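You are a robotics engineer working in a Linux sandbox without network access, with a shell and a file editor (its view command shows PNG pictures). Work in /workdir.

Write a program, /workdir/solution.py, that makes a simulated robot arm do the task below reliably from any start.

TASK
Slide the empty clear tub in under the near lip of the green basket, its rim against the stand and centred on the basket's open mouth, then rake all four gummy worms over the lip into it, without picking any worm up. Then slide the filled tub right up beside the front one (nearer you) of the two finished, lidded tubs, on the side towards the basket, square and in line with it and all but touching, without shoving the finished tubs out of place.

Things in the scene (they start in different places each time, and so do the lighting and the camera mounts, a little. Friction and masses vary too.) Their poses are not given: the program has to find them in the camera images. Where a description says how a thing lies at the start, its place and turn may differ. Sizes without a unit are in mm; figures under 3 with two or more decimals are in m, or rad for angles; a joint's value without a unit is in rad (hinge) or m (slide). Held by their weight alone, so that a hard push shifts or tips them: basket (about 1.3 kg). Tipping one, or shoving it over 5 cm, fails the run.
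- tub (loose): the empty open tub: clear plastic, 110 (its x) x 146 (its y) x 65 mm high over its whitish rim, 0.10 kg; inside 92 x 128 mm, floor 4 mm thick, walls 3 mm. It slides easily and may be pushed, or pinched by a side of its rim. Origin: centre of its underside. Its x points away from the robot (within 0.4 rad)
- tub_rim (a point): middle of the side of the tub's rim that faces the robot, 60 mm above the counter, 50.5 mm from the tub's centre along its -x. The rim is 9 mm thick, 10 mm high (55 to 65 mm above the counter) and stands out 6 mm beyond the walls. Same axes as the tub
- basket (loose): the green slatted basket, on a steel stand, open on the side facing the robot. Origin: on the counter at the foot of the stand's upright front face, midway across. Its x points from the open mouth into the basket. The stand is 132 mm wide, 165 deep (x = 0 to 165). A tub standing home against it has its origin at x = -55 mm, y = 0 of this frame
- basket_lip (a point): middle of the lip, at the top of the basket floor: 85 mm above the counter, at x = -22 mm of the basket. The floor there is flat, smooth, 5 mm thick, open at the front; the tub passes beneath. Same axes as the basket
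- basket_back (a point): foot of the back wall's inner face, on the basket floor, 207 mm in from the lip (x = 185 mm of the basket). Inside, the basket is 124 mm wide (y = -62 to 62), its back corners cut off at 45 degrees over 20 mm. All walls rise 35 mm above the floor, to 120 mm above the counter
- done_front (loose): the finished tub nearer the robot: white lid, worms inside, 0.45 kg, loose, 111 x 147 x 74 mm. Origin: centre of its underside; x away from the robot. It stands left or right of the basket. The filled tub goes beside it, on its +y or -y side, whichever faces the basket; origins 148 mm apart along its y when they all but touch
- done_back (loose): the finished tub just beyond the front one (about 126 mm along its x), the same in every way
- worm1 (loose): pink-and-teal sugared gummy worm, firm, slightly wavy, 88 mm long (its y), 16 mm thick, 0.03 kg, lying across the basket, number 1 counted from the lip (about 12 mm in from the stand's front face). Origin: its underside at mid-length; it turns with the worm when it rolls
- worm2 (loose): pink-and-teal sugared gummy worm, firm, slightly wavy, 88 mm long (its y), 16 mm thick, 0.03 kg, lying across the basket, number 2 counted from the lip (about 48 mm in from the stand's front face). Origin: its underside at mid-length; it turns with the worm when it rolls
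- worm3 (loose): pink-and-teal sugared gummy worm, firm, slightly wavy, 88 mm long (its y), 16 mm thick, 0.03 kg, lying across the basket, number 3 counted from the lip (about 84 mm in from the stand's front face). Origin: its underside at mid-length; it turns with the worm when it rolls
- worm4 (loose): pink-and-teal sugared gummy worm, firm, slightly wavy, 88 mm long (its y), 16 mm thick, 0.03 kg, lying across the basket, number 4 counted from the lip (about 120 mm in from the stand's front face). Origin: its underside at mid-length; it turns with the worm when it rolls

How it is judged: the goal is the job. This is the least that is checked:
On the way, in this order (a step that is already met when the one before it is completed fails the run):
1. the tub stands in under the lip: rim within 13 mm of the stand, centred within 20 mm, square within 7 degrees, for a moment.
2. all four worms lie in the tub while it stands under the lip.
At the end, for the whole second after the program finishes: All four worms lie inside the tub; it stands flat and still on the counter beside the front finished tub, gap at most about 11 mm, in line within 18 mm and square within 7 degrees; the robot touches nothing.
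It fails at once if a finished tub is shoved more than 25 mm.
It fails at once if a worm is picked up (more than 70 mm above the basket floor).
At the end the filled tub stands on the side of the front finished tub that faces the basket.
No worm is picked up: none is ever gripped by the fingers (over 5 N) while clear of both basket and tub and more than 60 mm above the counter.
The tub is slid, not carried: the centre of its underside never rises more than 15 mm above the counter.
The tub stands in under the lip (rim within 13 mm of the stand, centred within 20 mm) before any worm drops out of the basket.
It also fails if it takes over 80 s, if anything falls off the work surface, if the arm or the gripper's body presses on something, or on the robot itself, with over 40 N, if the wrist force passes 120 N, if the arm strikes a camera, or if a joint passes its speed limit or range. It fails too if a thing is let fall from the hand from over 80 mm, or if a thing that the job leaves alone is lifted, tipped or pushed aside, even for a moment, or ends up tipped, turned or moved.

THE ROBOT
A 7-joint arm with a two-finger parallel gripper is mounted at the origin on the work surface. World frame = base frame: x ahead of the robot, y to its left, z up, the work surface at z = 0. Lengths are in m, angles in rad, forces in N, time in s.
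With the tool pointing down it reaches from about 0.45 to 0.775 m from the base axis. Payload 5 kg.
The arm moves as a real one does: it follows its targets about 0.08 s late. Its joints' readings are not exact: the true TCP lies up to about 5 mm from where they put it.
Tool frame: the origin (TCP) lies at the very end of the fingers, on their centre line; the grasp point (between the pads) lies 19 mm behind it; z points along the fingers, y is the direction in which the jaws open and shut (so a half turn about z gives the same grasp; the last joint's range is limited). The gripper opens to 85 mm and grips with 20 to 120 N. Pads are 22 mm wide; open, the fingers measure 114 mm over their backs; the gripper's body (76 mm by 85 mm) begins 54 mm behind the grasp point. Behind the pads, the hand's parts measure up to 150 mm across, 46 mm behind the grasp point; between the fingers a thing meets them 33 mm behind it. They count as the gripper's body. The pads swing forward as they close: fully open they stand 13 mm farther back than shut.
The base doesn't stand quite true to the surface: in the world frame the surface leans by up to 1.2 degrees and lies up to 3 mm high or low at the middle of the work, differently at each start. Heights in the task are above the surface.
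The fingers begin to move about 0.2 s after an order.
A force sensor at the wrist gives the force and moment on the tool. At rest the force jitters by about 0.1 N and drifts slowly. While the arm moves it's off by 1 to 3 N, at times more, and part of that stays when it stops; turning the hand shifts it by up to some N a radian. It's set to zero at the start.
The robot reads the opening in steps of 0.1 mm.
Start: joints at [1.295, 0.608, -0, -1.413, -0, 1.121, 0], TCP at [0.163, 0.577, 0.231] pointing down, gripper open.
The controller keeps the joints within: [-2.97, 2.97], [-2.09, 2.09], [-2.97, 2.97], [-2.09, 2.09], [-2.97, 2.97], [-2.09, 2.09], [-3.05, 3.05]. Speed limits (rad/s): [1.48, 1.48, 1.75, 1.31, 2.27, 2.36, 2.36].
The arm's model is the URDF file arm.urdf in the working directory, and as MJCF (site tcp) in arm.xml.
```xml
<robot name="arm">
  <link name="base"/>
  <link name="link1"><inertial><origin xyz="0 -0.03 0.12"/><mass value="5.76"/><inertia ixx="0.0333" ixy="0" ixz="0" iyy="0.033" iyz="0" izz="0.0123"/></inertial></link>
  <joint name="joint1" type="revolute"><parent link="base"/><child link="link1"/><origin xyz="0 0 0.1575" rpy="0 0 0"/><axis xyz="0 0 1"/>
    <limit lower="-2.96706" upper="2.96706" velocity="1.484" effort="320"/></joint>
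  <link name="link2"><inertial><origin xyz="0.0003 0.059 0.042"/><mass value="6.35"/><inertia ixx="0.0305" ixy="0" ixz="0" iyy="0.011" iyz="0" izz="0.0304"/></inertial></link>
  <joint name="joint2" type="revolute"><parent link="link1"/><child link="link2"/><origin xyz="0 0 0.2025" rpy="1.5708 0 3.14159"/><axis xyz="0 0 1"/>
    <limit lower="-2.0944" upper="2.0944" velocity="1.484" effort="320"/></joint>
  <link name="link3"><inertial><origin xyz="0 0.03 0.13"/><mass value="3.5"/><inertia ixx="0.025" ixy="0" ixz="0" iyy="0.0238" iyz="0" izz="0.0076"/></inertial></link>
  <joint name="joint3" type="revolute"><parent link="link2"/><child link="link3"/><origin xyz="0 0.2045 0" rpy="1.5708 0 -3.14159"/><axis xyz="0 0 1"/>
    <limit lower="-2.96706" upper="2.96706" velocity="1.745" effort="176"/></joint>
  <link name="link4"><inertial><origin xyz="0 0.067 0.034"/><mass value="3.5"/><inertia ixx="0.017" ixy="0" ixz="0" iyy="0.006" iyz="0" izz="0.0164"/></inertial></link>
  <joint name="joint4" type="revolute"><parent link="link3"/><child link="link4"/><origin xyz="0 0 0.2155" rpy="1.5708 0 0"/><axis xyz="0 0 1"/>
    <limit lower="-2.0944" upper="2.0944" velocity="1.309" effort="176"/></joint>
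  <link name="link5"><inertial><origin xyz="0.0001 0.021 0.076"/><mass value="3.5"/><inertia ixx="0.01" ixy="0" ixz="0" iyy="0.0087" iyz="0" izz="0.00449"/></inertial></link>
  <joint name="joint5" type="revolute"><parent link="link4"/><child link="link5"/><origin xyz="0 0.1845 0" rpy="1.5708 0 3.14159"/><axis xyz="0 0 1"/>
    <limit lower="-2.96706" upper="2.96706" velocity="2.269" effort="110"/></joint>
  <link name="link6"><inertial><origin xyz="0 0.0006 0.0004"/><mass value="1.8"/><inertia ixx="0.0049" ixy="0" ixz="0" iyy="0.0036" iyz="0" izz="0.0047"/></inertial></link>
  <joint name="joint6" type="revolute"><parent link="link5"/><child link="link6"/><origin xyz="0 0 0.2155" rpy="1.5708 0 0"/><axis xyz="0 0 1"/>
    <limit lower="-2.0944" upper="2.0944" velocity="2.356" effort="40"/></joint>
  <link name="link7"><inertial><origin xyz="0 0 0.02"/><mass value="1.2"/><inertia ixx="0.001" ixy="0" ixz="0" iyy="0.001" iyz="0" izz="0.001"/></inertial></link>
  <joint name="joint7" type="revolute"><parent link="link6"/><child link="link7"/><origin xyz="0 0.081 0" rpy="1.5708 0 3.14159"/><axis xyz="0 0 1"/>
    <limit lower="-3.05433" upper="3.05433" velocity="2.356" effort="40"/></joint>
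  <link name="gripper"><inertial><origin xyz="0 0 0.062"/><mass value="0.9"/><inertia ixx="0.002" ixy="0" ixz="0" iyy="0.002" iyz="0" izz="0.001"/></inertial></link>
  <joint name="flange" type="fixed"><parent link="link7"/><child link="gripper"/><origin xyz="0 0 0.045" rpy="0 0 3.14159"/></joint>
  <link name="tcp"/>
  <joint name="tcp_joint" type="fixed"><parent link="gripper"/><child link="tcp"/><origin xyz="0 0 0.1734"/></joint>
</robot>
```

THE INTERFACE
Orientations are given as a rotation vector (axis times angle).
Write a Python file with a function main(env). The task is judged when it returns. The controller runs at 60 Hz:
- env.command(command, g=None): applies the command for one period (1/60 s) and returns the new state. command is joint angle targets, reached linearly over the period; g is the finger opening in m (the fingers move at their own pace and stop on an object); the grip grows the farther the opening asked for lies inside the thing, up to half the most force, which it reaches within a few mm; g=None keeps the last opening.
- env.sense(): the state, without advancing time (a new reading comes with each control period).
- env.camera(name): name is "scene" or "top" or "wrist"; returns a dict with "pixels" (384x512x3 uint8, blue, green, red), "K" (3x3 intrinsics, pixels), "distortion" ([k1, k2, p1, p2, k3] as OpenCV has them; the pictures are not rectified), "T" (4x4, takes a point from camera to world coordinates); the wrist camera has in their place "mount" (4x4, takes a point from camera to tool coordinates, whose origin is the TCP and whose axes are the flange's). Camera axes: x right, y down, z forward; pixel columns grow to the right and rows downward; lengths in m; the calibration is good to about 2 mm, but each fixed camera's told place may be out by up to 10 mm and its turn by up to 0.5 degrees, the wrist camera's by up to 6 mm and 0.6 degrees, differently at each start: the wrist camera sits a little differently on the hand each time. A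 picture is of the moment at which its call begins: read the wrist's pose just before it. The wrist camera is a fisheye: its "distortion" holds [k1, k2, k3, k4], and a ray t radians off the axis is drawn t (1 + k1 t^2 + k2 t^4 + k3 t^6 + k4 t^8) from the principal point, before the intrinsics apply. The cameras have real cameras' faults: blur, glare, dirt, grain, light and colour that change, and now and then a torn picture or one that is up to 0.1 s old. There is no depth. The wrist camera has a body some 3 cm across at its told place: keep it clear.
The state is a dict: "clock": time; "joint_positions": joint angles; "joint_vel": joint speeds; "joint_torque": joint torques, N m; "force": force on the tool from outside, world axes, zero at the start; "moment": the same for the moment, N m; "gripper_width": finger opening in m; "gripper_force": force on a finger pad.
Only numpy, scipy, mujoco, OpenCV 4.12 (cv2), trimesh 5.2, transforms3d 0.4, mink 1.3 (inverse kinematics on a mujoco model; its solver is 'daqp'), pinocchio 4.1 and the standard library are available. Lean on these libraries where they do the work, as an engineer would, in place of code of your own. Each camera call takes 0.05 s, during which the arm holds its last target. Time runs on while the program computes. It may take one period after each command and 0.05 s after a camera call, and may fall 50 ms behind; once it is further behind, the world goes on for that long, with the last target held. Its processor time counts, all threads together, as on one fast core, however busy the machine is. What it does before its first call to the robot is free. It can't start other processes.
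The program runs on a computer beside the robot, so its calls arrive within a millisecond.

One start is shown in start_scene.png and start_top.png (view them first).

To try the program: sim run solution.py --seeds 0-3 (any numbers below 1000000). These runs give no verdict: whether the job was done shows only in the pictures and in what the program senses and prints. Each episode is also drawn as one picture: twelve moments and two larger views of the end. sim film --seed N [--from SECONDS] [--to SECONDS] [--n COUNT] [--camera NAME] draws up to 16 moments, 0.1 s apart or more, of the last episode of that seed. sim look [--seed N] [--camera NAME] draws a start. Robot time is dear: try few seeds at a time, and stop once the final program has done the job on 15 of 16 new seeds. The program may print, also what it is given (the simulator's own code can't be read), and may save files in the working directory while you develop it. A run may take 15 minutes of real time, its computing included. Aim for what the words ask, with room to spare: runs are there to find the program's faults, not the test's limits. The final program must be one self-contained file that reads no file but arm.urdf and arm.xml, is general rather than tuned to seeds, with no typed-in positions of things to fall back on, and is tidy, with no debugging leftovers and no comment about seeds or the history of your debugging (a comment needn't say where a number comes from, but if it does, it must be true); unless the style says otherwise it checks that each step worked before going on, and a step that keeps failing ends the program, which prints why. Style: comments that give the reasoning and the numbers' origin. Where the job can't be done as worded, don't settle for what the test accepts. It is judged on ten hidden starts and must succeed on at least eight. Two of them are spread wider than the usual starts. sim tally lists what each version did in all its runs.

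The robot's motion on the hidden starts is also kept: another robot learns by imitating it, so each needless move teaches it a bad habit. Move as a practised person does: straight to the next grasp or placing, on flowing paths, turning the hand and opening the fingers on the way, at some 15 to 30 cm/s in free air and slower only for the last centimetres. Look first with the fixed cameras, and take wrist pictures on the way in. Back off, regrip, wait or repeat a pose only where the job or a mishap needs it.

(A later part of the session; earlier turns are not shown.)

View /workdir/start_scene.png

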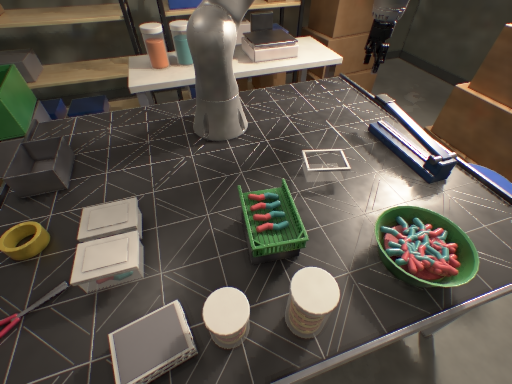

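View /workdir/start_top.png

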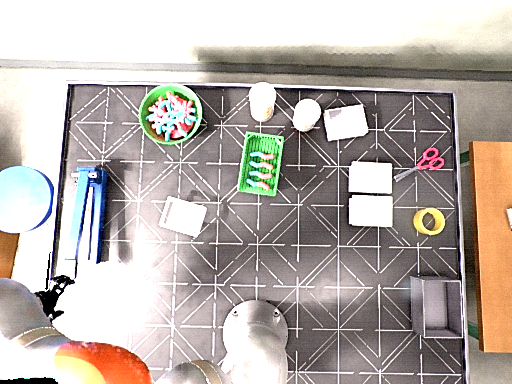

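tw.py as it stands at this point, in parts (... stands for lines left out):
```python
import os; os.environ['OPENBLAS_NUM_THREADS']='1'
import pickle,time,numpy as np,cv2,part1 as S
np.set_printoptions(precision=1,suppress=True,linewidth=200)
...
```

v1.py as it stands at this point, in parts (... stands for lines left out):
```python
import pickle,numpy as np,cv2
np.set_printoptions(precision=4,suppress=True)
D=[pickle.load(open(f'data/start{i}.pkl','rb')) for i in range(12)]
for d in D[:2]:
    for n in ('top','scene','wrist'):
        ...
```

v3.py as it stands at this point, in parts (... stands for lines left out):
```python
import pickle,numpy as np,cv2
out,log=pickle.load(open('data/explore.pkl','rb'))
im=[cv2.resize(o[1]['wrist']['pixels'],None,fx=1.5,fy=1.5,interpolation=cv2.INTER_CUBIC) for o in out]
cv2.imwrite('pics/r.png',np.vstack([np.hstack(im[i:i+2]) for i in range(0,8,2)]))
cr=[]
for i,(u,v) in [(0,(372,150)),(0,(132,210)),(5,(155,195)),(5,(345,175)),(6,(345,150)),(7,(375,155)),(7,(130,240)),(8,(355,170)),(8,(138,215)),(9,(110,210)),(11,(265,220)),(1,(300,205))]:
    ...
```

```bash
cd /workdir; python - <<'E'
s=open('part2.py').read()
a=s.index("def hand_to_basket");b=s.index("def tub_to_things")
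s=s[:a]+'''def hand_to_basket(tub, grip, basket):
    """Gap between the pinching hand and the basket's walls. Their top is just level with where the
    hand's body (76 x 85 mm) begins; the knuckles below it are about half as thick but 150 mm across."""
    middle = compose(basket, np.array([(LIP_X + RAIL_X) / 2, 0, 0]))
    overhang = (WALL_Z - PINCH_Z) * np.tan(grip.lean)
    return np.minimum(*(clearance(hand_on(tub, grip), (x / np.cos(grip.lean) + overhang, y),
                                  middle, ((RAIL_X - LIP_X) / 2, RAIL_Y))
                        for x, y in ((0.038, 0.043), (0.022, 0.075))))


'''+s[b:]
a=s.index("# --------------------------------------------------------------------------------------- moving")
s=s[:a]+'''# --------------------------------------------------------------------------------------- moving

FREE_SPEED, SLIDE_SPEED, RAKE_SPEED, NEAR_SPEED, FINE_SPEED = 0.28, 0.20, 0.11, 0.10, 0.03      # m/s
TURN_SPEED = 1.1        # rad/s, about half of what the wrist's joints can do
JOINT_SPEED = 0.7 * np.array([1.48, 1.48, 1.75, 1.31, 2.27, 2.36, 2.36])    # 70 % of the limits
BLEND = 0.4             # s, over which each start, stop and corner is rounded
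YIELD = 0.0004          # m/s per N: low, since the pinched tub is stiff and the arm answers late

# A straight piece of a path: the hand's pose at its end, the speed, and optionally things to do on
# the way, as {share of the piece covered: function}.
Leg = namedtuple("Leg", "pose speed events", defaults=[{}])


class Robot:
    """Flowing moves of the hand. self.pose is the commanded pose as the joints' readings put it."""

    def __init__(self, env, arm, scene):
        self.env, self.arm, self.scene = env, arm, scene
        self.state = env.sense()
        self.q = np.array(self.state["joint_positions"])
        self.pose = self.pose_of(arm.tool(self.q))
        self.opening = None
        self.slope = np.zeros(2)                        # the counter's, as far as the hand has taken it up
        self.force = np.array(self.state["force"])      # lightly smoothed

    @staticmethod
    def pose_of(T):
        return np.array([*T[:3, 3], np.arctan2(T[0, 1], -T[1, 1]), -np.arcsin(T[2, 0])])

    def step(self):
        """Command self.pose for one period. Returns the share of JOINT_SPEED that this took."""
        x, y, z, yaw, lean = self.pose
        goal = rigid([x, y, z], [self.slope[1], -self.slope[0], 0])
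        goal[:3, :3] = goal[:3, :3] @ Rotation.from_euler("ZYX", [yaw, lean, np.pi]).as_matrix()
        before, self.q = self.q, self.arm.solve(goal, self.q)
        if np.any(np.abs(self.q) > self.arm.model.jnt_range[:, 1] - 0.006):
            raise Failed("the path leaves the joints' range")
        self.state = self.env.command(self.q, self.opening)
        self.force += 0.4 * (self.state["force"] - self.force)
        return np.max(np.abs(self.q - before) / DT / JOINT_SPEED)

    def open_to(self, width):
        self.opening = width

    def move(self, plan, stop=None, press=None):
        """Follow plan()'s legs with rounded corners. Returns whether stop(legs left) cut it short.

        plan is asked again after each event, and the path drifts over to the new answer. With press,
        the hand keeps to the counter's slope and yields so as to feel that upward force.
        """
        def targets():
            poses = np.array([leg.pose for leg in plan()])
            read = self.arm.tool(self.state["joint_positions"])
            poses[:, :4] -= (self.pose_of(self.scene.tool(self.state)) - self.pose_of(read))[:4]
            return np.vstack([start, poses])

        start, legs = self.pose.copy(), plan()
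        wanted = targets()
        # Leaning swings the whole forearm, so it goes at half the speed of turning.
        spans = [max(np.linalg.norm(d[:3]) / leg.speed, abs(d[3]) / TURN_SPEED, 2 * abs(d[4]) / TURN_SPEED, DT)
                 for d, leg in zip(np.diff(wanted, axis=0), legs)]
        times = np.append(0, np.cumsum(spans))
        events = sorted(((times[i] + share * spans[i] + BLEND / 2, action) for i, leg in enumerate(legs)
                         for share, action in leg.events.items()), key=lambda event: event[0])
        # The polyline, run at constant speeds, is averaged over a Hann window in time.
        lags, window = np.linspace(0, BLEND, 25), np.hanning(25) / np.hanning(25).sum()
        corners, halfway, t, pace = wanted.copy(), wanted.copy(), 0.0, 1.0
        while t < times[-1] + BLEND or np.abs(corners - wanted)[-1, :2].max() > 0.0003:
            t += pace * DT
            while events and events[0][0] <= t:
                events.pop(0)[1]()
                wanted = targets()
            halfway += 0.2 * (wanted - halfway)
            corners += 0.2 * (halfway - corners)
            pose = np.array([np.interp(t - lags, times, column) @ window for column in corners.T])
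            if press is None:
                self.slope += 0.05 * (self.scene["counter"][1:] - self.slope)
            else:
                rise = self.scene["counter"][1:] @ (pose - self.pose)[:2]
                pose[2] = self.pose[2] + rise + YIELD * np.clip(self.force[2] - press, -4, 20) * DT
            self.pose = pose
            pace = min(1.0, pace + 0.02, pace / max(self.step(), 1e-3))
            if stop and stop(np.sum(times[1:-1] > t - BLEND / 2)):
                # The arm lags, so the target is taken back to where the arm has got.
                self.pose[:3] = self.arm.tool(self.state["joint_positions"])[:3, 3]
                self.step()
                return True
        return False


# -------------------------------------------------------------------------------------- the job

THINGS = ("basket", "done_front", "done_back", "tub")
# The fingers come down wide the first time, when the wrist camera's place is still in doubt, and
# narrower later, when there are worms to keep clear of.
FIRST_OPEN, LATER_OPEN, RELEASE_OPEN = 0.036, 0.028, 0.022
PINCH_SHUT = RIM_THICK - 0.004
RAKE_OPEN = 0.040       # the tines meet a worm near its quarter points, which keeps it lying across
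OVER_TUBS, OVER_BASKET = LID_TOP + 0.022, WALL_Z + 0.020    # heights at which the fingertips travel
VIEW_HEIGHT = 0.15      # from here the wrist camera has the whole tub in view
PARK_GAP = 0.0025       # all but touching, with room for what the cameras leave uncertain
MAX_NUDGE = 0.042       # of the basket, which must not move by 50 mm
TOUCH, BUMP = 5.0, 15.0     # N: beyond the force sensor's error at a creep, and far beyond it at speed
WORM_CELLS = 40         # about an eighth of a worm's 88 x 16 mm
TRIES = 3


class Job:
    def __init__(self, env):
        self.env, arm = env, Arm()
        pictures = [self.steady_picture(camera) for camera in ("scene", "top")]
        self.scene = Scene(arm, find_things(pictures))
        matched = [[self.scene.observe(picture, name) for name in THINGS] for picture in pictures]
        for name, ok in zip(THINGS, np.any(matched, 0)):
            if not ok:
                raise Failed(f"the outline of {name} fits neither fixed camera's picture")
        self.worms = self.worms_in_basket(pictures)
        if len(self.worms) < WORM_CELLS:
            raise Failed("no worms are to be seen in the basket")
        self.robot = Robot(env, arm, self.scene)
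        # The side of the front finished tub that faces the basket: 1 for its +y, -1 for its -y.
        self.side = np.sign(relative(self.scene["done_front"], stand_of(self.scene["basket"]))[1])
        self.grip = None            # set while the fingers are astride the rim
        self.held_at = None         # while they pinch it: the state that the tub's estimate belongs to
        self.free_force = None      # the force reading just before they shut

    # Looking

    def steady_picture(self, camera):
        """The median of three shots, which drops a torn one and some of the grain."""
        shots = [self.env.camera(camera) for _ in range(3)]
        pixels = np.median([shot["pixels"] for shot in shots], 0)
        return Picture(camera, {**shots[0], "pixels": pixels}, self.env.sense())

    def look(self, camera="wrist"):
        """Take a picture and refine the scene with it. This holds the arm up for 0.05 s, so it is
        done where the hand is slow anyway."""
        state = self.env.sense()
        picture = Picture(camera, self.env.camera(camera), state)
        self.carry_tub(state)
        for name in THINGS:
            self.scene.observe(picture, name)
        return picture

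    def carry_tub(self, state):
        """Move a pinched tub's estimate along with the hand, allowing for a little slip."""
        scene, before = self.scene, self.held_at
        if before is not None:
            scene.displace("tub", lambda: compose(scene.hand(state), relative(scene.hand(before), scene["tub"])))
            scene.loosen("tub", 0.0005, 0.006)
            self.held_at = state

    def worms_in_basket(self, pictures):
        """The cells of the basket's floor on which any of the pictures shows a worm."""
        return np.unique(np.vstack([
            find_worms(self.scene, picture, "basket", (LIP_X, -INSIDE_Y), (BACK_X, INSIDE_Y), FLOOR_Z + WORM_THICK / 2)
            for picture in pictures]), axis=0)

    # Poses of the hand

    def hand_pose(self, planar, height, lean=None):
        """The hand at a height over the counter; unless told, it leans only as far as it must."""
        z = height + self.scene.counter_z(planar[:2])
        if lean is None:
            leans = np.arange(0, 0.6, 0.01)
            lean = leans[np.argmax(within_reach(planar, z, leans))]
        return np.array([*planar[:2], z, planar[2], lean])

    def at_tub(self, tub, grip, height=PINCH_Z):
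        return self.hand_pose(hand_on(tub, grip), height, grip.lean)

    def at_basket(self, x, y, height, lean=None):
        return self.hand_pose(compose(self.scene["basket"], np.array([x, y, 0])), height, lean)

    def above_here(self, height):
        return self.hand_pose(self.scene.hand(self.robot.state), height, self.robot.pose[4])

    def way_to(self, goal):
        """Legs that lead out of the basket's mouth, or round the base, until the way to goal is straight."""
        here = self.robot.pose
        x, y, _ = relative(self.scene["basket"], self.scene.hand(self.robot.state))
        if here[2] < WALL_Z and abs(y) < INSIDE_Y:
            return [Leg(self.at_basket(min(x, LIP_X - 2 * PAD_HALF), y, OVER_TUBS - 0.005), SLIDE_SPEED)]
        line = np.linspace(here, goal, 14)[1:-1]
        radius = np.linalg.norm(line[:, :2], axis=1)
        least = min(MIN_REACH + 0.02, np.linalg.norm(goal[:2]))
        line[:, :2] *= (least / radius)[:, None]
        line[:, 4] = goal[4]
        return [Leg(pose, FREE_SPEED) for pose in line[radius < least - 0.002]]

    # Handling the tub

    def pinch(self, grip):
        """Come down astride the rim, looking on the way, and shut on it."""
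        robot, scene = self.robot, self.scene
        opening = FIRST_OPEN if self.free_force is None else LATER_OPEN
        for _ in range(TRIES):
            hover = np.clip(robot.pose[2], OVER_TUBS, VIEW_HEIGHT)
            way = self.way_to(self.at_tub(scene["tub"], grip, hover))

            def plan():
                # The fingers start 0.2 s after their order, just as the hand comes to rest.
                arrive = Leg(self.at_tub(scene["tub"], grip), NEAR_SPEED, {1: lambda: robot.open_to(PINCH_SHUT)})
                if self.grip is not None:       # astride it already: just move along the rim
                    return [arrive]
                return way + [Leg(self.at_tub(scene["tub"], grip, hover), FREE_SPEED),
                              Leg(self.at_tub(scene["tub"], grip, RIM_TOP + 0.010), 0.15, {0.25: self.look}), arrive]

            robot.open_to(opening if self.grip is None else RELEASE_OPEN)
            rest = robot.force[2]
            landed_on_something = robot.move(plan, lambda left: left < 2 and robot.force[2] - rest > 2 * TOUCH)
            self.grip = grip
            if not landed_on_something and self.take_hold():
                return
            print("The fingers missed the rim; looking again.")
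            self.release()
            scene.loosen("tub", 0.008, 0.06)
            self.rise_and_look()
        raise Failed("the fingers do not get hold of the tub's rim")

    def take_hold(self):
        """Wait for the shutting fingers. Returns whether they stop on something as thick as the rim."""
        robot, scene = self.robot, self.scene
        self.free_force = robot.force.copy()
        self.look()
        widths = []
        while len(widths) < 60:
            robot.step()
            widths.append(robot.state["gripper_width"])
            if len(widths) > 3 and np.ptp(widths[-3:]) < 0.0003 and robot.state["gripper_force"] > 5:
                break
        DBG('shut', len(widths), widths[-1], robot.state["gripper_force"], relative(scene.hand(robot.state), hand_on(scene["tub"], self.grip)))
        if abs(widths[-1] - RIM_THICK) > 0.003 or robot.state["gripper_force"] < 5:
            return False
        # The pads have drawn the rim into their middle and squared it.
        scene.loosen("tub", 0.004, 0.03)
        scene.constrain(lambda: relative(scene.hand(robot.state), hand_on(scene["tub"], self.grip))[1:],
                        [0.0007, 0.01])
        self.held_at = robot.state
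        self.look()
        return True

    def release(self):
        self.carry_tub(self.robot.state)
        self.held_at = None
        self.scene.loosen("tub", 0.001, 0.01)
        self.robot.open_to(RELEASE_OPEN)
        for _ in range(60):
            self.robot.step()
            if self.robot.state["gripper_width"] > RIM_THICK + 0.002:
                return
        raise Failed("the fingers do not open")

    def rise_and_look(self):
        top = self.above_here(VIEW_HEIGHT)
        self.robot.move(lambda: [Leg(top, SLIDE_SPEED)])
        self.grip = None
        return self.look()

    def slide(self, stages, ending, feel):
        """Slide the tub through plan_grips' stages, pressing it down by 1 N so that it stays on the
        counter, and keep hold of it at the end.

        ending() gives the path's last two poses by the latest estimates. The piece between them is
        taken slowly, under the eyes of the wrist and scene cameras (the arm hides it from the top
        one); with feel, it ends as soon as the tub's front meets something.
        """
        robot, scene = self.robot, self.scene
        for index, (grip, corners) in enumerate(stages):
            last = index == len(stages) - 1
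            DBG('stage', grip, corners)
            if self.held_at is None:
                self.pinch(grip)
            forces = []

            def plan():
                hold = relative(scene["tub"], scene.hand(self.held_at))     # as seen, not as planned
                tubs = (corners[:-2] + ending())[-len(corners):] if last else corners
                legs = [Leg(self.hand_pose(compose(tub, hold), PINCH_Z, grip.lean), SLIDE_SPEED) for tub in tubs]
                if last:
                    legs[-1] = Leg(legs[-1].pose, FINE_SPEED, {0.25: self.look, 0.3: lambda: self.look("scene")})
                return legs

            def stop(left):
                # The sensor's error wanders, so a touch is told by the change over the last 0.2 s.
                forces.append(turn(-robot.pose[3]) @ (robot.force - self.free_force)[:2])
                near = feel and last and not left and relative(plan()[-1].pose[[0, 1, 3]], scene.hand(robot.state))[0] > -0.006
                return np.linalg.norm(forces[-1]) > BUMP or near and forces[-12:][0][0] - forces[-1][0] > TOUCH / 2

            stopped = robot.move(plan, stop, press=self.free_force[2] + 1.0)
            DBG('stopped', stopped)
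            if not last:
                if stopped:
                    raise Failed("the tub ran into something on its way")
                self.release()

    def deliver(self, corners, side, ending, goal, tolerance, where, feel=False):
        """Slide the tub along the corners, check it against goal(), touch it up if need be, and let go."""
        stages = plan_grips(self.scene, corners, side)
        for _ in range(TRIES):
            self.slide(stages, ending, feel)
            if feel:
                self.scene.loosen("basket", 0.0005, 0.003)
            self.look()
            error = relative(goal(), self.scene["tub"])
            DBG('settle', error)
            if np.all(np.abs(error) < tolerance):
                return self.release()
            stages = [(self.grip, ending()[-1:])]
        raise Failed(f"the tub does not come to stand {where}: it is out by {np.round(error, 3)}")

    # Step 1: the tub goes in under the lip

    def dock(self):
        scene = self.scene

        def home(ahead=0.0):
            return compose(scene["basket"], HOME + [ahead, 0, 0])

        def ending():       # aims a little beyond the stand's face, so that the rim does meet it
            return [home(-0.018), home(0.002)]

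        # Pull the tub by the side that leads, for whatever stands beyond the other side is unknown.
        # Push it only if that leaves no room for the hand at the basket or for a finger at the end.
        tub = scene["tub"]
        pull = Grip(np.sign(relative(tub, home())[1]), -0.02, 0)
        fingers = (0.025, RELEASE_OPEN / 2 + FINGER_THICK)
        room = min(clearance(hand_on(home(), pull), fingers, scene[name], LID_HALF)
                   for name in ("done_front", "done_back"))
        side = pull.side if room > 0.003 and hand_to_basket(tub, pull, scene["basket"]) > 0.015 else -pull.side
        corners = [tub] + way_round(scene, tub, ending()[0], side) + ending()
        self.deliver(corners, side, ending, home, [0.004, 0.006, 0.05], "under the lip", feel=True)

    # Step 2: the worms go over the lip

    def rake(self):
        """One stroke from behind the hindmost worm sweeps up all four; more only for stragglers."""
        scene = self.scene
        for _ in range(1 + TRIES):
            if self.stroke():
                scene.loosen("tub", 0.002, 0.02)
                scene.loosen("basket", 0.0005, 0.003)
                pictures = [self.look("scene"), self.look()]
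            else:
                print("The rake caught on something; looking again.")
                scene.loosen("basket", 0.004, 0.03)
                scene.loosen("tub", 0.004, 0.03)
                pictures = [self.rise_and_look(), self.look("scene")]
            self.worms = self.worms_in_basket(pictures)
            if len(self.worms) < WORM_CELLS:
                return
        raise Failed("worms stay in the basket")

    def stroke(self):
        """Set the fingertips down behind self.worms and draw them out over the lip. Returns whether they got there."""
        robot, scene = self.robot, self.scene
        low, high = self.worms.min(0), self.worms.max(0)
        # Each tine stays 20 mm inside the worms' ends: for a worm lying lengthwise the fingers shut.
        opening = np.clip(high[1] - low[1] - 0.04, 0, RAKE_OPEN)
        half_width = opening / 2 + FINGER_THICK
        play = INSIDE_Y - half_width - 0.003
        y = np.clip((low[1] + high[1]) / 2, -play, play)
        back = BACK_X - max(abs(y) + half_width - (INSIDE_Y - 0.020), 0)        # the cut-off corners
        x = min(high[0] + PAD_HALF + 0.016, (high[0] + back) / 2, back - PAD_HALF - 0.003)
        end = LIP_X - 0.006     # the pads' leading edges end up a worm's thickness beyond the lip
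        lean = self.at_basket(end, y, FLOOR_Z)[4]
        # The TCP's height when the tips touch: open pads stand back, leaning ones dip a corner.
        tip_z = FLOOR_Z - 0.013 * (opening / 0.085) ** 3 + PAD_HALF * np.sin(lean)
        top, rest = self.above_here(OVER_BASKET), robot.force[2]
        self.grip = None

        # The floor is found by touch: the cameras leave its height open by some millimetres, and
        # the tips must pass well below a worm's middle so as not to ride over it.
        touched = robot.move(lambda: [
            Leg(top, SLIDE_SPEED, {0.8: lambda: robot.open_to(opening), 0.95: self.look}),
            Leg(self.at_basket(x, y, OVER_BASKET, lean), FREE_SPEED),
            Leg(self.at_basket(x, y, tip_z + 0.007, lean), 0.15, {0.2: self.look}),
            Leg(self.at_basket(x, y, tip_z - 0.010, lean), 0.02),
        ], lambda left: robot.force[2] - rest > (BUMP if left else TOUCH))

        def over_floor():
            return to_local(scene.frame("basket"), scene.tool(robot.state)[:3, 3])[2:] - tip_z

        DBG('touch', touched, over_floor(), x, y, opening, high)
        if not touched or over_floor()[0] > WORM_THICK / 2:
            return False
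        scene.constrain(over_floor, [0.0007])
        rest = robot.force.copy()
        return not robot.move(lambda: [Leg(self.at_basket(to, y, tip_z + 0.0025, lean), RAKE_SPEED) for to in (x, end)],
                              lambda left: np.linalg.norm((robot.force - rest)[:2]) > BUMP)

    # Step 3: the tub goes beside the finished ones

    def berth(self, gap=PARK_GAP, short=0.0):
        """The tub's pose beside the front finished tub, or short of being in line with it."""
        return compose(self.scene["done_front"], np.array([-short, self.side * (LID_HALF[1] + TUB_HALF[1] + gap), 0]))

    def basket_in_the_way(self, spare):
        """How much farther back the basket would have to stand to leave tub and hand this much room."""
        shifts = np.arange(0, 0.15, 0.001)
        baskets = compose(self.scene["basket"], shifts[:, None] * [1, 0, 0])
        room = np.minimum(clearance(self.berth(), TUB_HALF, stand_of(baskets), STAND_HALF),
                          hand_to_basket(self.berth(), Grip(self.side, -0.029, 0), baskets))
        return shifts[np.argmax(room > spare)]

    def make_room(self):
        """Where the stand covers part of the berth, the tub cannot get in line unless the basket gives
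        way. The rake ends in front of the lip, so from there both tines ease it straight back."""
        scene, robot = self.scene, self.robot
        if not self.basket_in_the_way(0.002):
            return
        shift = min(self.basket_in_the_way(0.006), MAX_NUDGE)
        print(f"The basket's stand covers the tub's place; easing it back by {1000 * shift:.0f} mm.")
        height = (RIM_TOP + FLOOR_Z) / 2 - 0.001        # under the lip's edge, over the tub's rim
        lean = self.at_basket(LIP_X - PAD_HALF - 0.012, 0, height)[4]
        contact = LIP_X - PAD_HALF - (FLOOR_Z - height) * np.tan(lean)
        legs = [Leg(self.at_basket(contact - 0.009, 0, FLOOR_Z + 0.003, lean), NEAR_SPEED),
                Leg(self.at_basket(contact - 0.009, 0, height, lean), NEAR_SPEED / 2),
                Leg(self.at_basket(contact + shift, 0, height, lean), NEAR_SPEED / 2)]
        robot.open_to(RAKE_OPEN)
        rest = robot.force.copy()
        # Sliding the basket takes less than its 13 N weight; much more means that it has met something.
        robot.move(lambda: legs, lambda left: np.linalg.norm(robot.force - rest) > 20)
        moved = max(relative(scene["basket"], scene.hand(robot.state))[0] - contact, 0)
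        scene.displace("basket", lambda: compose(scene["basket"], np.array([moved, 0, 0])))
        scene.loosen("basket", 0.004, 0.04)
        self.look("scene")
        self.look()

    def park(self):
        scene = self.scene
        self.make_room()
        short = self.basket_in_the_way(0.001)
        if short:
            print(f"The basket may not be moved farther, which keeps the tub {1000 * short:.0f} mm out of line.")
        # The tub runs in sideways over the last 20 mm, or less if the stand is in the way of that.
        run_in = max(np.arange(0.004, 0.021, 0.002), key=lambda gap: 0.2 * gap + min(
            tub_to_things(scene, self.berth(gap, short)),
            hand_to_basket(self.berth(gap, short), Grip(self.side, -0.029, 0), scene["basket"])))

        def goal():
            return self.berth(PARK_GAP, short)

        def ending():
            return [self.berth(run_in, short), goal()]

        # Pinched by the side away from the finished tub, as no finger fits between the two.
        out = compose(scene["tub"], np.array([min(tub_to_things(scene, scene["tub"]) - 0.012, 0), 0, 0]))
        corners = [scene["tub"], out] + way_round(scene, out, ending()[0], self.side) + ending()
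        for _ in range(TRIES):
            self.deliver(corners, self.side, ending, goal, [0.005, 0.0025, 0.03], "beside the finished tub")
            # Only from above does the wrist camera see both tubs at once.
            scene.loosen("done_front", 0.002, 0.01)
            self.rise_and_look()
            error = relative(goal(), scene["tub"])
            DBG('final', error * [1, self.side, 1] + [0, PARK_GAP, 0])
            if np.all(np.abs(error) < [0.009, 0.0045, 0.06]):
                return
            corners = [scene["tub"], goal()]
        raise Failed(f"the tub does not stay beside the finished tub: it is out by {np.round(error, 3)}")


def main(env):
    try:
        job = Job(env)
        job.dock()
        job.rake()
        job.park()
    except Failed as failure:
        print(f"Stopped: {failure}.")
'''
open('part2.py','w').write(s)
E
cat > kin.py <<'E'
# offline kinematic test of the planner on wide layouts (no simulator)
import os; os.environ['OPENBLAS_NUM_THREADS']='1'
import sys,types,numpy as np,time
from multiprocessing import Pool
S=types.ModuleType('S');exec(open('part1.py').read()+open('part2.py').read(),S.__dict__)
np.set_printoptions(precision=3,suppress=True,linewidth=200)
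def one(seed):
    r=np.random.default_rng(seed);U=r.uniform
    while 1:
        s=r.choice([-1,1]);b=np.array([U(.43,.59),U(-.14,.17),U(-.22,.22)]);f=np.array([b[0]+U(-.21,-.025),s*U(.2,.5),U(-.15,.15)]);t=np.array([b[0]+U(-.2,.01),-s*U(.24,.5),U(-.4,.4)])
        k=S.compose(f,np.array([.126,0,0]));home=S.compose(b,S.HOME)
        if f[0]>.29 and t[0]>.31 and min(S.clearance(x,S.LID_HALF,y,h) for x in(f,k,t) for y,h in((home,S.TUB_HALF),(S.stand_of(b),S.STAND_HALF)))>.015: break
    arm=S.Arm();sc=S.Scene(arm,dict(basket=b,done_front=f,done_back=k,tub=t));log=dict(tub=9,done=9,hand=9,q4=0,v=0,n=0,lean=0);msg=[];st=[]
    S.DBG=lambda k,*a: st.append(a[0]) if k=='stage' else None
    S.print=lambda *a: msg.append(a[0][-32:])
    class Env:
        q=np.array([1.295,.608,0,-1.413,0,1.121,0]);g=.085;F=np.zeros(3)
        def sense(e): return dict(joint_positions=e.q,joint_vel=e.q*0,force=e.F,gripper_width=max(e.g,.008),gripper_force=30*(e.g<.008))
        def command(e,q,g):
            q=e.q+.3*(q-e.q)
            log['v']=max(log['v'],(abs(q-e.q)*60/S.JOINT_SPEED*.7).max());log['q4']=max(log['q4'],abs(q[3]));log['n']+=1/60
            e.q=q;e.g=g if g is not None else e.g
            p=S.to_local(sc.frame('basket'),arm.tool(q)[:3,3]);e.F=np.array([0,0,2e4*max(.0836-p[2],0)*(p[0]>.05 and abs(p[1])<.06)])
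            if j.held_at is not None:
                tub=S.compose(sc.hand(e.sense()),S.relative(sc.hand(j.held_at),sc['tub']))
                if np.abs(S.relative(home,tub)[:2]).max()>.004: log['tub']=min(log['tub'],S.clearance(tub,S.TUB_HALF,S.stand_of(sc['basket']),S.STAND_HALF))
                log['done']=min(log['done'],*[S.clearance(tub,S.TUB_HALF,x,S.LID_HALF) for x in(f,k)])
                log['hand']=min(log['hand'],S.hand_to_basket(tub,j.grip,sc['basket']));log['lean']=max(log['lean'],j.grip.lean)
                e.F=e.F+[-1e4*max(0,-S.clearance(tub,S.TUB_HALF,S.stand_of(sc['basket']),S.STAND_HALF)),0,0]
            return e.sense()
    j=S.Job.__new__(S.Job);j.env=Env();j.scene=sc;j.robot=S.Robot(j.env,arm,sc);j.side=-s;j.grip=j.held_at=j.free_force=None
    j.worms=np.array([[0,-.044],[.134,.044]]);j.look=lambda c=0:j.carry_tub(j.env.sense());j.worms_in_basket=lambda p:[]
    ph='dock'
    try: j.dock();ph='rake';j.rake();ph='park';j.park()
    except S.Failed as e: msg.append('FAIL '+ph+' '+str(e))
    return seed,b,f,t,log,len(st),msg
if __name__=='__main__':
    R=Pool(4).map(one,range(300))
    for seed,b,f,t,l,n,m in R:
        if any('FAIL' in x or 'line' in x for x in m) or l['tub']<.001 or l['done']<.001 or l['hand']<.002 or l['v']>.8: print(seed,b,f,t,{k:round(float(v),3) for k,v in l.items()},n,m)
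    print(np.bincount([r[5] for r in R]),sum(any('FAIL' in x for x in r[6]) for r in R),max(r[4]['n'] for r in R))
E
time python kin.py
cat > tworm.py <<'E'
import os; os.environ['OPENBLAS_NUM_THREADS']='1'
import types,numpy as np,pickle,cv2
S=types.ModuleType('S');exec(open('part1.py').read()+open('part2.py').read(),S.__dict__)
T=[]
for i in range(48):
    d=pickle.load(open(f'data/start{i}.pkl','rb'));n=[];t=[]
    class E:
        def sense(s): return d['state']
        def camera(s,c): return d[c].pop()
    def D(k,*a):
        if k=='worms': n.append(len(a[4]));t.append(np.hstack([a[2],np.dstack([a[3]*255]*3)]))
    S.DBG=D;j=S.Job(E());print(i,n,j.worms.min(0).round(3),j.worms.max(0).round(3),end=' | ' if i%2==0 else '\n');T.append(np.hstack(t))
cv2.imwrite('pics/r.png',np.vstack([np.hstack(T[i:i+6]) for i in range(0,48,6)]))
E
python tworm.py
```

View /workdir/pics/r.png

```text
27 [ 0.48  -0.102 -0.078] [ 0.442 -0.437 -0.147] [0.322 0.316 0.355] {'tub': -0.003, 'done': 0.068, 'hand': 0.007, 'q4': 2.054, 'v': 0.696, 'n': 14.8, 'lean': 0.26} 3 [' place; easing it back by 30 mm.', 'FAIL park the tub ran into something on its way']
47 [ 0.551  0.004 -0.174] [ 0.519 -0.296 -0.09 ] [ 0.531  0.373 -0.257] {'tub': -0.003, 'done': 0.052, 'hand': 0.014, 'q4': 1.976, 'v': 0.707, 'n': 14.1, 'lean': 0.0} 4 [' place; easing it back by 39 mm.', 'FAIL park the tub does not come to stand beside the finished tub: it is out by [-0.015  0.051 -0.023]']
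60 [ 0.434 -0.123  0.216] [ 0.384 -0.365  0.14 ] [ 0.443  0.342 -0.144] {'tub': 9.0, 'done': 9.0, 'hand': 9.0, 'q4': 0.0, 'v': 0.0, 'n': 0.0, 'lean': 0.0} 0 ["FAIL dock the tub's path lies too close to the base for the arm to reach"]
65 [ 0.513 -0.024 -0.119] [ 0.477 -0.378 -0.066] [ 0.322  0.278 -0.391] {'tub': -0.002, 'done': 0.14, 'hand': 0.012, 'q4': 2.06, 'v': 0.657, 'n': 14.317, 'lean': 0.32} 5 [' place; easing it back by 13 mm.', 'FAIL park the tub does not come to stand beside the finished tub: it is out by [-0.031  0.139 -0.03 ]']
69 [0.433 0.027 0.177] [ 0.356  0.469 -0.062] [ 0.332 -0.315  0.039] {'tub': 0.004, 'done': 0.003, 'hand': 0.001, 'q4': 2.059, 'v': 0.51, 'n': 19.183, 'lean': 0.32} 5 []
75 [0.455 0.066 0.081] [0.417 0.425 0.128] [ 0.453 -0.465 -0.39 ] {'tub': -0.003, 'done': 0.104, 'hand': 0.006, 'q4': 2.049, 'v': 0.616, 'n': 17.4, 'lean': 0.24} 3 [' place; easing it back by 27 mm.', 'FAIL park the tub ran into something on its way']
83 [ 0.437  0.055 -0.085] [0.291 0.274 0.116] [ 0.323 -0.337  0.077] {'tub': 0.004, 'done': 0.064, 'hand': 0.006, 'q4': 2.058, 'v': 0.535, 'n': 13.583, 'lean': 0.32} 3 ["FAIL park the tub's path lies too close to the base for the arm to reach"]
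97 [ 0.581 -0.088 -0.04 ] [0.526 0.217 0.134] [ 0.383 -0.31   0.118] {'tub': -0.003, 'done': 0.067, 'hand': 0.014, 'q4': 2.036, 'v': 0.709, 'n': 14.783, 'lean': 0.0} 4 [' place; easing it back by 16 mm.', 'FAIL park the tub does not come to stand beside the finished tub: it is out by [-0.015 -0.067 -0.057]']
129 [0.467 0.138 0.173] [0.401 0.438 0.123] [ 0.342 -0.479 -0.171] {'tub': -0.003, 'done': 0.083, 'hand': 0.007, 'q4': 2.058, 'v': 0.695, 'n': 17.783, 'lean': 0.28} 3 [' place; easing it back by 12 mm.', 'FAIL park the tub ran into something on its way']
132 [0.559 0.091 0.168] [0.503 0.383 0.011] [ 0.556 -0.492 -0.167] {'tub': -0.002, 'done': 0.066, 'hand': 0.014, 'q4': 1.959, 'v': 0.708, 'n': 15.567, 'lean': 0.0} 4 ['FAIL park the tub does not come to stand beside the finished tub: it is out by [-0.012 -0.067  0.048]']
135 [0.475 0.139 0.214] [ 0.306 -0.255  0.123] [0.381 0.466 0.071] {'tub': 0.004, 'done': 0.003, 'hand': 0.0, 'q4': 2.059, 'v': 0.66, 'n': 17.033, 'lean': 0.48} 4 []
138 [0.556 0.034 0.193] [0.505 0.378 0.045] [ 0.391 -0.261  0.125] {'tub': -0.002, 'done': 0.118, 'hand': 0.012, 'q4': 2.058, 'v': 0.707, 'n': 13.283, 'lean': 0.08} 4 ['FAIL park the tub does not come to stand beside the finished tub: it is out by [-0.029 -0.119  0.063]']
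159 [ 0.522 -0.028 -0.093] [0.495 0.315 0.15 ] [ 0.513 -0.282 -0.13 ] {'tub': 0.0, 'done': 0.003, 'hand': 0.005, 'q4': 2.036, 'v': 0.707, 'n': 16.9, 'lean': 0.0} 2 [' place; easing it back by 34 mm.']
162 [ 0.463  0.107 -0.145] [ 0.436 -0.214 -0.028] [ 0.367  0.339 -0.09 ] {'tub': -0.003, 'done': 0.088, 'hand': 0.006, 'q4': 2.054, 'v': 0.59, 'n': 13.267, 'lean': 0.24} 5 [' place; easing it back by 27 mm.', 'FAIL park the tub does not come to stand beside the finished tub: it is out by [-0.015  0.087 -0.026]']
181 [ 0.524 -0.001  0.045] [0.478 0.363 0.08 ] [ 0.42  -0.335 -0.131] {'tub': -0.003, 'done': 0.146, 'hand': 0.014, 'q4': 2.053, 'v': 0.707, 'n': 13.633, 'lean': 0.0} 4 ['FAIL park the tub does not come to stand beside the finished tub: it is out by [-0.033 -0.144 -0.027]']
212 [0.477 0.01  0.126] [ 0.299 -0.242  0.148] [0.41  0.302 0.198] {'tub': 0.004, 'done': 0.077, 'hand': 0.009, 'q4': 2.057, 'v': 0.544, 'n': 9.717, 'lean': 0.18} 1 ["FAIL park the tub's path lies too close to the base for the arm to reach"]
240 [ 0.432 -0.066 -0.036] [ 0.319  0.22  -0.078] [ 0.383 -0.462 -0.103] {'tub': 0.004, 'done': 0.129, 'hand': 0.004, 'q4': 2.055, 'v': 0.533, 'n': 13.7, 'lean': 0.32} 3 ["FAIL park the tub's path lies too close to the base for the arm to reach"]
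257 [0.565 0.031 0.193] [0.531 0.303 0.148] [ 0.5   -0.489 -0.363] {'tub': 0.002, 'done': 0.003, 'hand': 0.011, 'q4': 1.962, 'v': 0.708, 'n': 18.817, 'lean': 0.0} 2 [' place; easing it back by 42 mm.', 'keeps the tub 24 mm out of line.']
263 [ 0.449 -0.116  0.04 ] [ 0.299  0.247 -0.029] [ 0.336 -0.476 -0.112] {'tub': 0.004, 'done': 0.213, 'hand': 0.007, 'q4': 2.053, 'v': 0.561, 'n': 13.683, 'lean': 0.26} 3 ["FAIL park the tub's path lies too close to the base for the arm to reach"]
275 [ 0.558 -0.13  -0.202] [ 0.512 -0.439 -0.016] [ 0.414  0.278 -0.142] {'tub': -0.004, 'done': 0.114, 'hand': 0.016, 'q4': 2.058, 'v': 0.709, 'n': 13.317, 'lean': 0.04} 4 ['s place; easing it back by 9 mm.', 'FAIL park the tub does not come to stand beside the finished tub: it is out by [-0.011  0.118 -0.107]']
[  1   1 188  71  25  11   3] 16 20.41666666666679
0 [1363, 1378] [-0.004 -0.046] [0.132 0.048] | 1 [1550, 838] [ 0.002 -0.042] [0.134 0.048]
2 [1451, 1456] [-0.002 -0.048] [0.132 0.046] | 3 [1542, 1529] [-0.006 -0.046] [0.134 0.044]
4 [1653, 1457] [ 0.   -0.05] [0.136 0.044] | 5 [1402, 1212] [-0.018 -0.044] [0.16  0.054]
6 [1384, 1575] [-0.002 -0.05 ] [0.13  0.048] | 7 [1440, 1483] [-0.002 -0.044] [0.132 0.044]
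8 [1584, 1449] [-0.002 -0.046] [0.132 0.044] | 9 [1412, 966] [-0.002 -0.046] [0.132 0.054]
10 [1520, 1560] [-0.002 -0.05 ] [0.134 0.038] | 11 [1478, 754] [ 0.    -0.048] [0.136 0.05 ]
12 [1592, 1331] [ 0.    -0.046] [0.132 0.05 ] | 13 [1576, 1527] [-0.004 -0.05 ] [0.132 0.05 ]
14 [1083, 1448] [ 0.    -0.044] [0.136 0.052] | 15 [1624, 1485] [-0.004 -0.048] [0.132 0.042]
16 [1723, 1443] [-0.004 -0.05 ] [0.134 0.048] | 17 [1413, 1518] [-0.004 -0.052] [0.132 0.042]
18 [1202, 925] [-0.002 -0.044] [0.136 0.048] | 19 [1657, 1475] [-0.006 -0.042] [0.132 0.048]
20 [1432, 1617] [-0.002 -0.05 ] [0.132 0.044] | 21 [1011, 1427] [ 0.    -0.042] [0.136 0.05 ]
22 [1491, 1488] [-0.004 -0.05 ] [0.132 0.046] | 23 [820, 1466] [-0.004 -0.042] [0.134 0.046]
24 [1604, 1341] [ 0.    -0.046] [0.13  0.048] | 25 [1700, 1551] [-0.002 -0.048] [0.132 0.044]
26 [1591, 1649] [-0.002 -0.044] [0.134 0.046] | 27 [1303, 1434] [ 0.   -0.05] [0.134 0.046]
28 [1532, 1526] [-0.004 -0.048] [0.132 0.048] | 29 [1267, 1263] [-0.002 -0.05 ] [0.132 0.042]
30 [1576, 1497] [-0.004 -0.05 ] [0.13  0.048] | 31 [1397, 1504] [ 0.   -0.05] [0.132 0.05 ]
32 [1635, 1462] [-0.002 -0.052] [0.13 0.04] | 33 [1542, 1506] [-0.002 -0.048] [0.132 0.048]
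34 [1343, 1256] [-0.004 -0.052] [0.132 0.042] | 35 [1534, 1540] [ 0.    -0.044] [0.132 0.048]
36 [1404, 1497] [ 0.    -0.052] [0.13  0.042] | 37 [918, 1498] [-0.002 -0.05 ] [0.13 0.04]
38 [1347, 1492] [-0.002 -0.05 ] [0.132 0.042] | 39 [1228, 1622] [ 0.    -0.046] [0.132 0.052]
40 [1501, 1495] [-0.002 -0.046] [0.13  0.048] | 41 [1510, 1557] [-0.004 -0.04 ] [0.134 0.048]
42 [1688, 1602] [-0.004 -0.044] [0.132 0.05 ] | 43 [1237, 1464] [ 0.    -0.048] [0.132 0.048]
44 [1516, 1279] [-0.002 -0.046] [0.134 0.052] | 45 [1513, 1393] [-0.004 -0.046] [0.132 0.046]
46 [972, 1510] [-0.004 -0.05 ] [0.134 0.044] | 47 [1557, 1397] [ 0.    -0.044] [0.13  0.048]

real	0m32.105s
user	2m4.830s
sys	0m0.180s
[ WARN:0@12.181] global loadsave.cpp:1063 imwrite_ Unsupported depth image for selected encoder is fallbacked to CV_8U.
```

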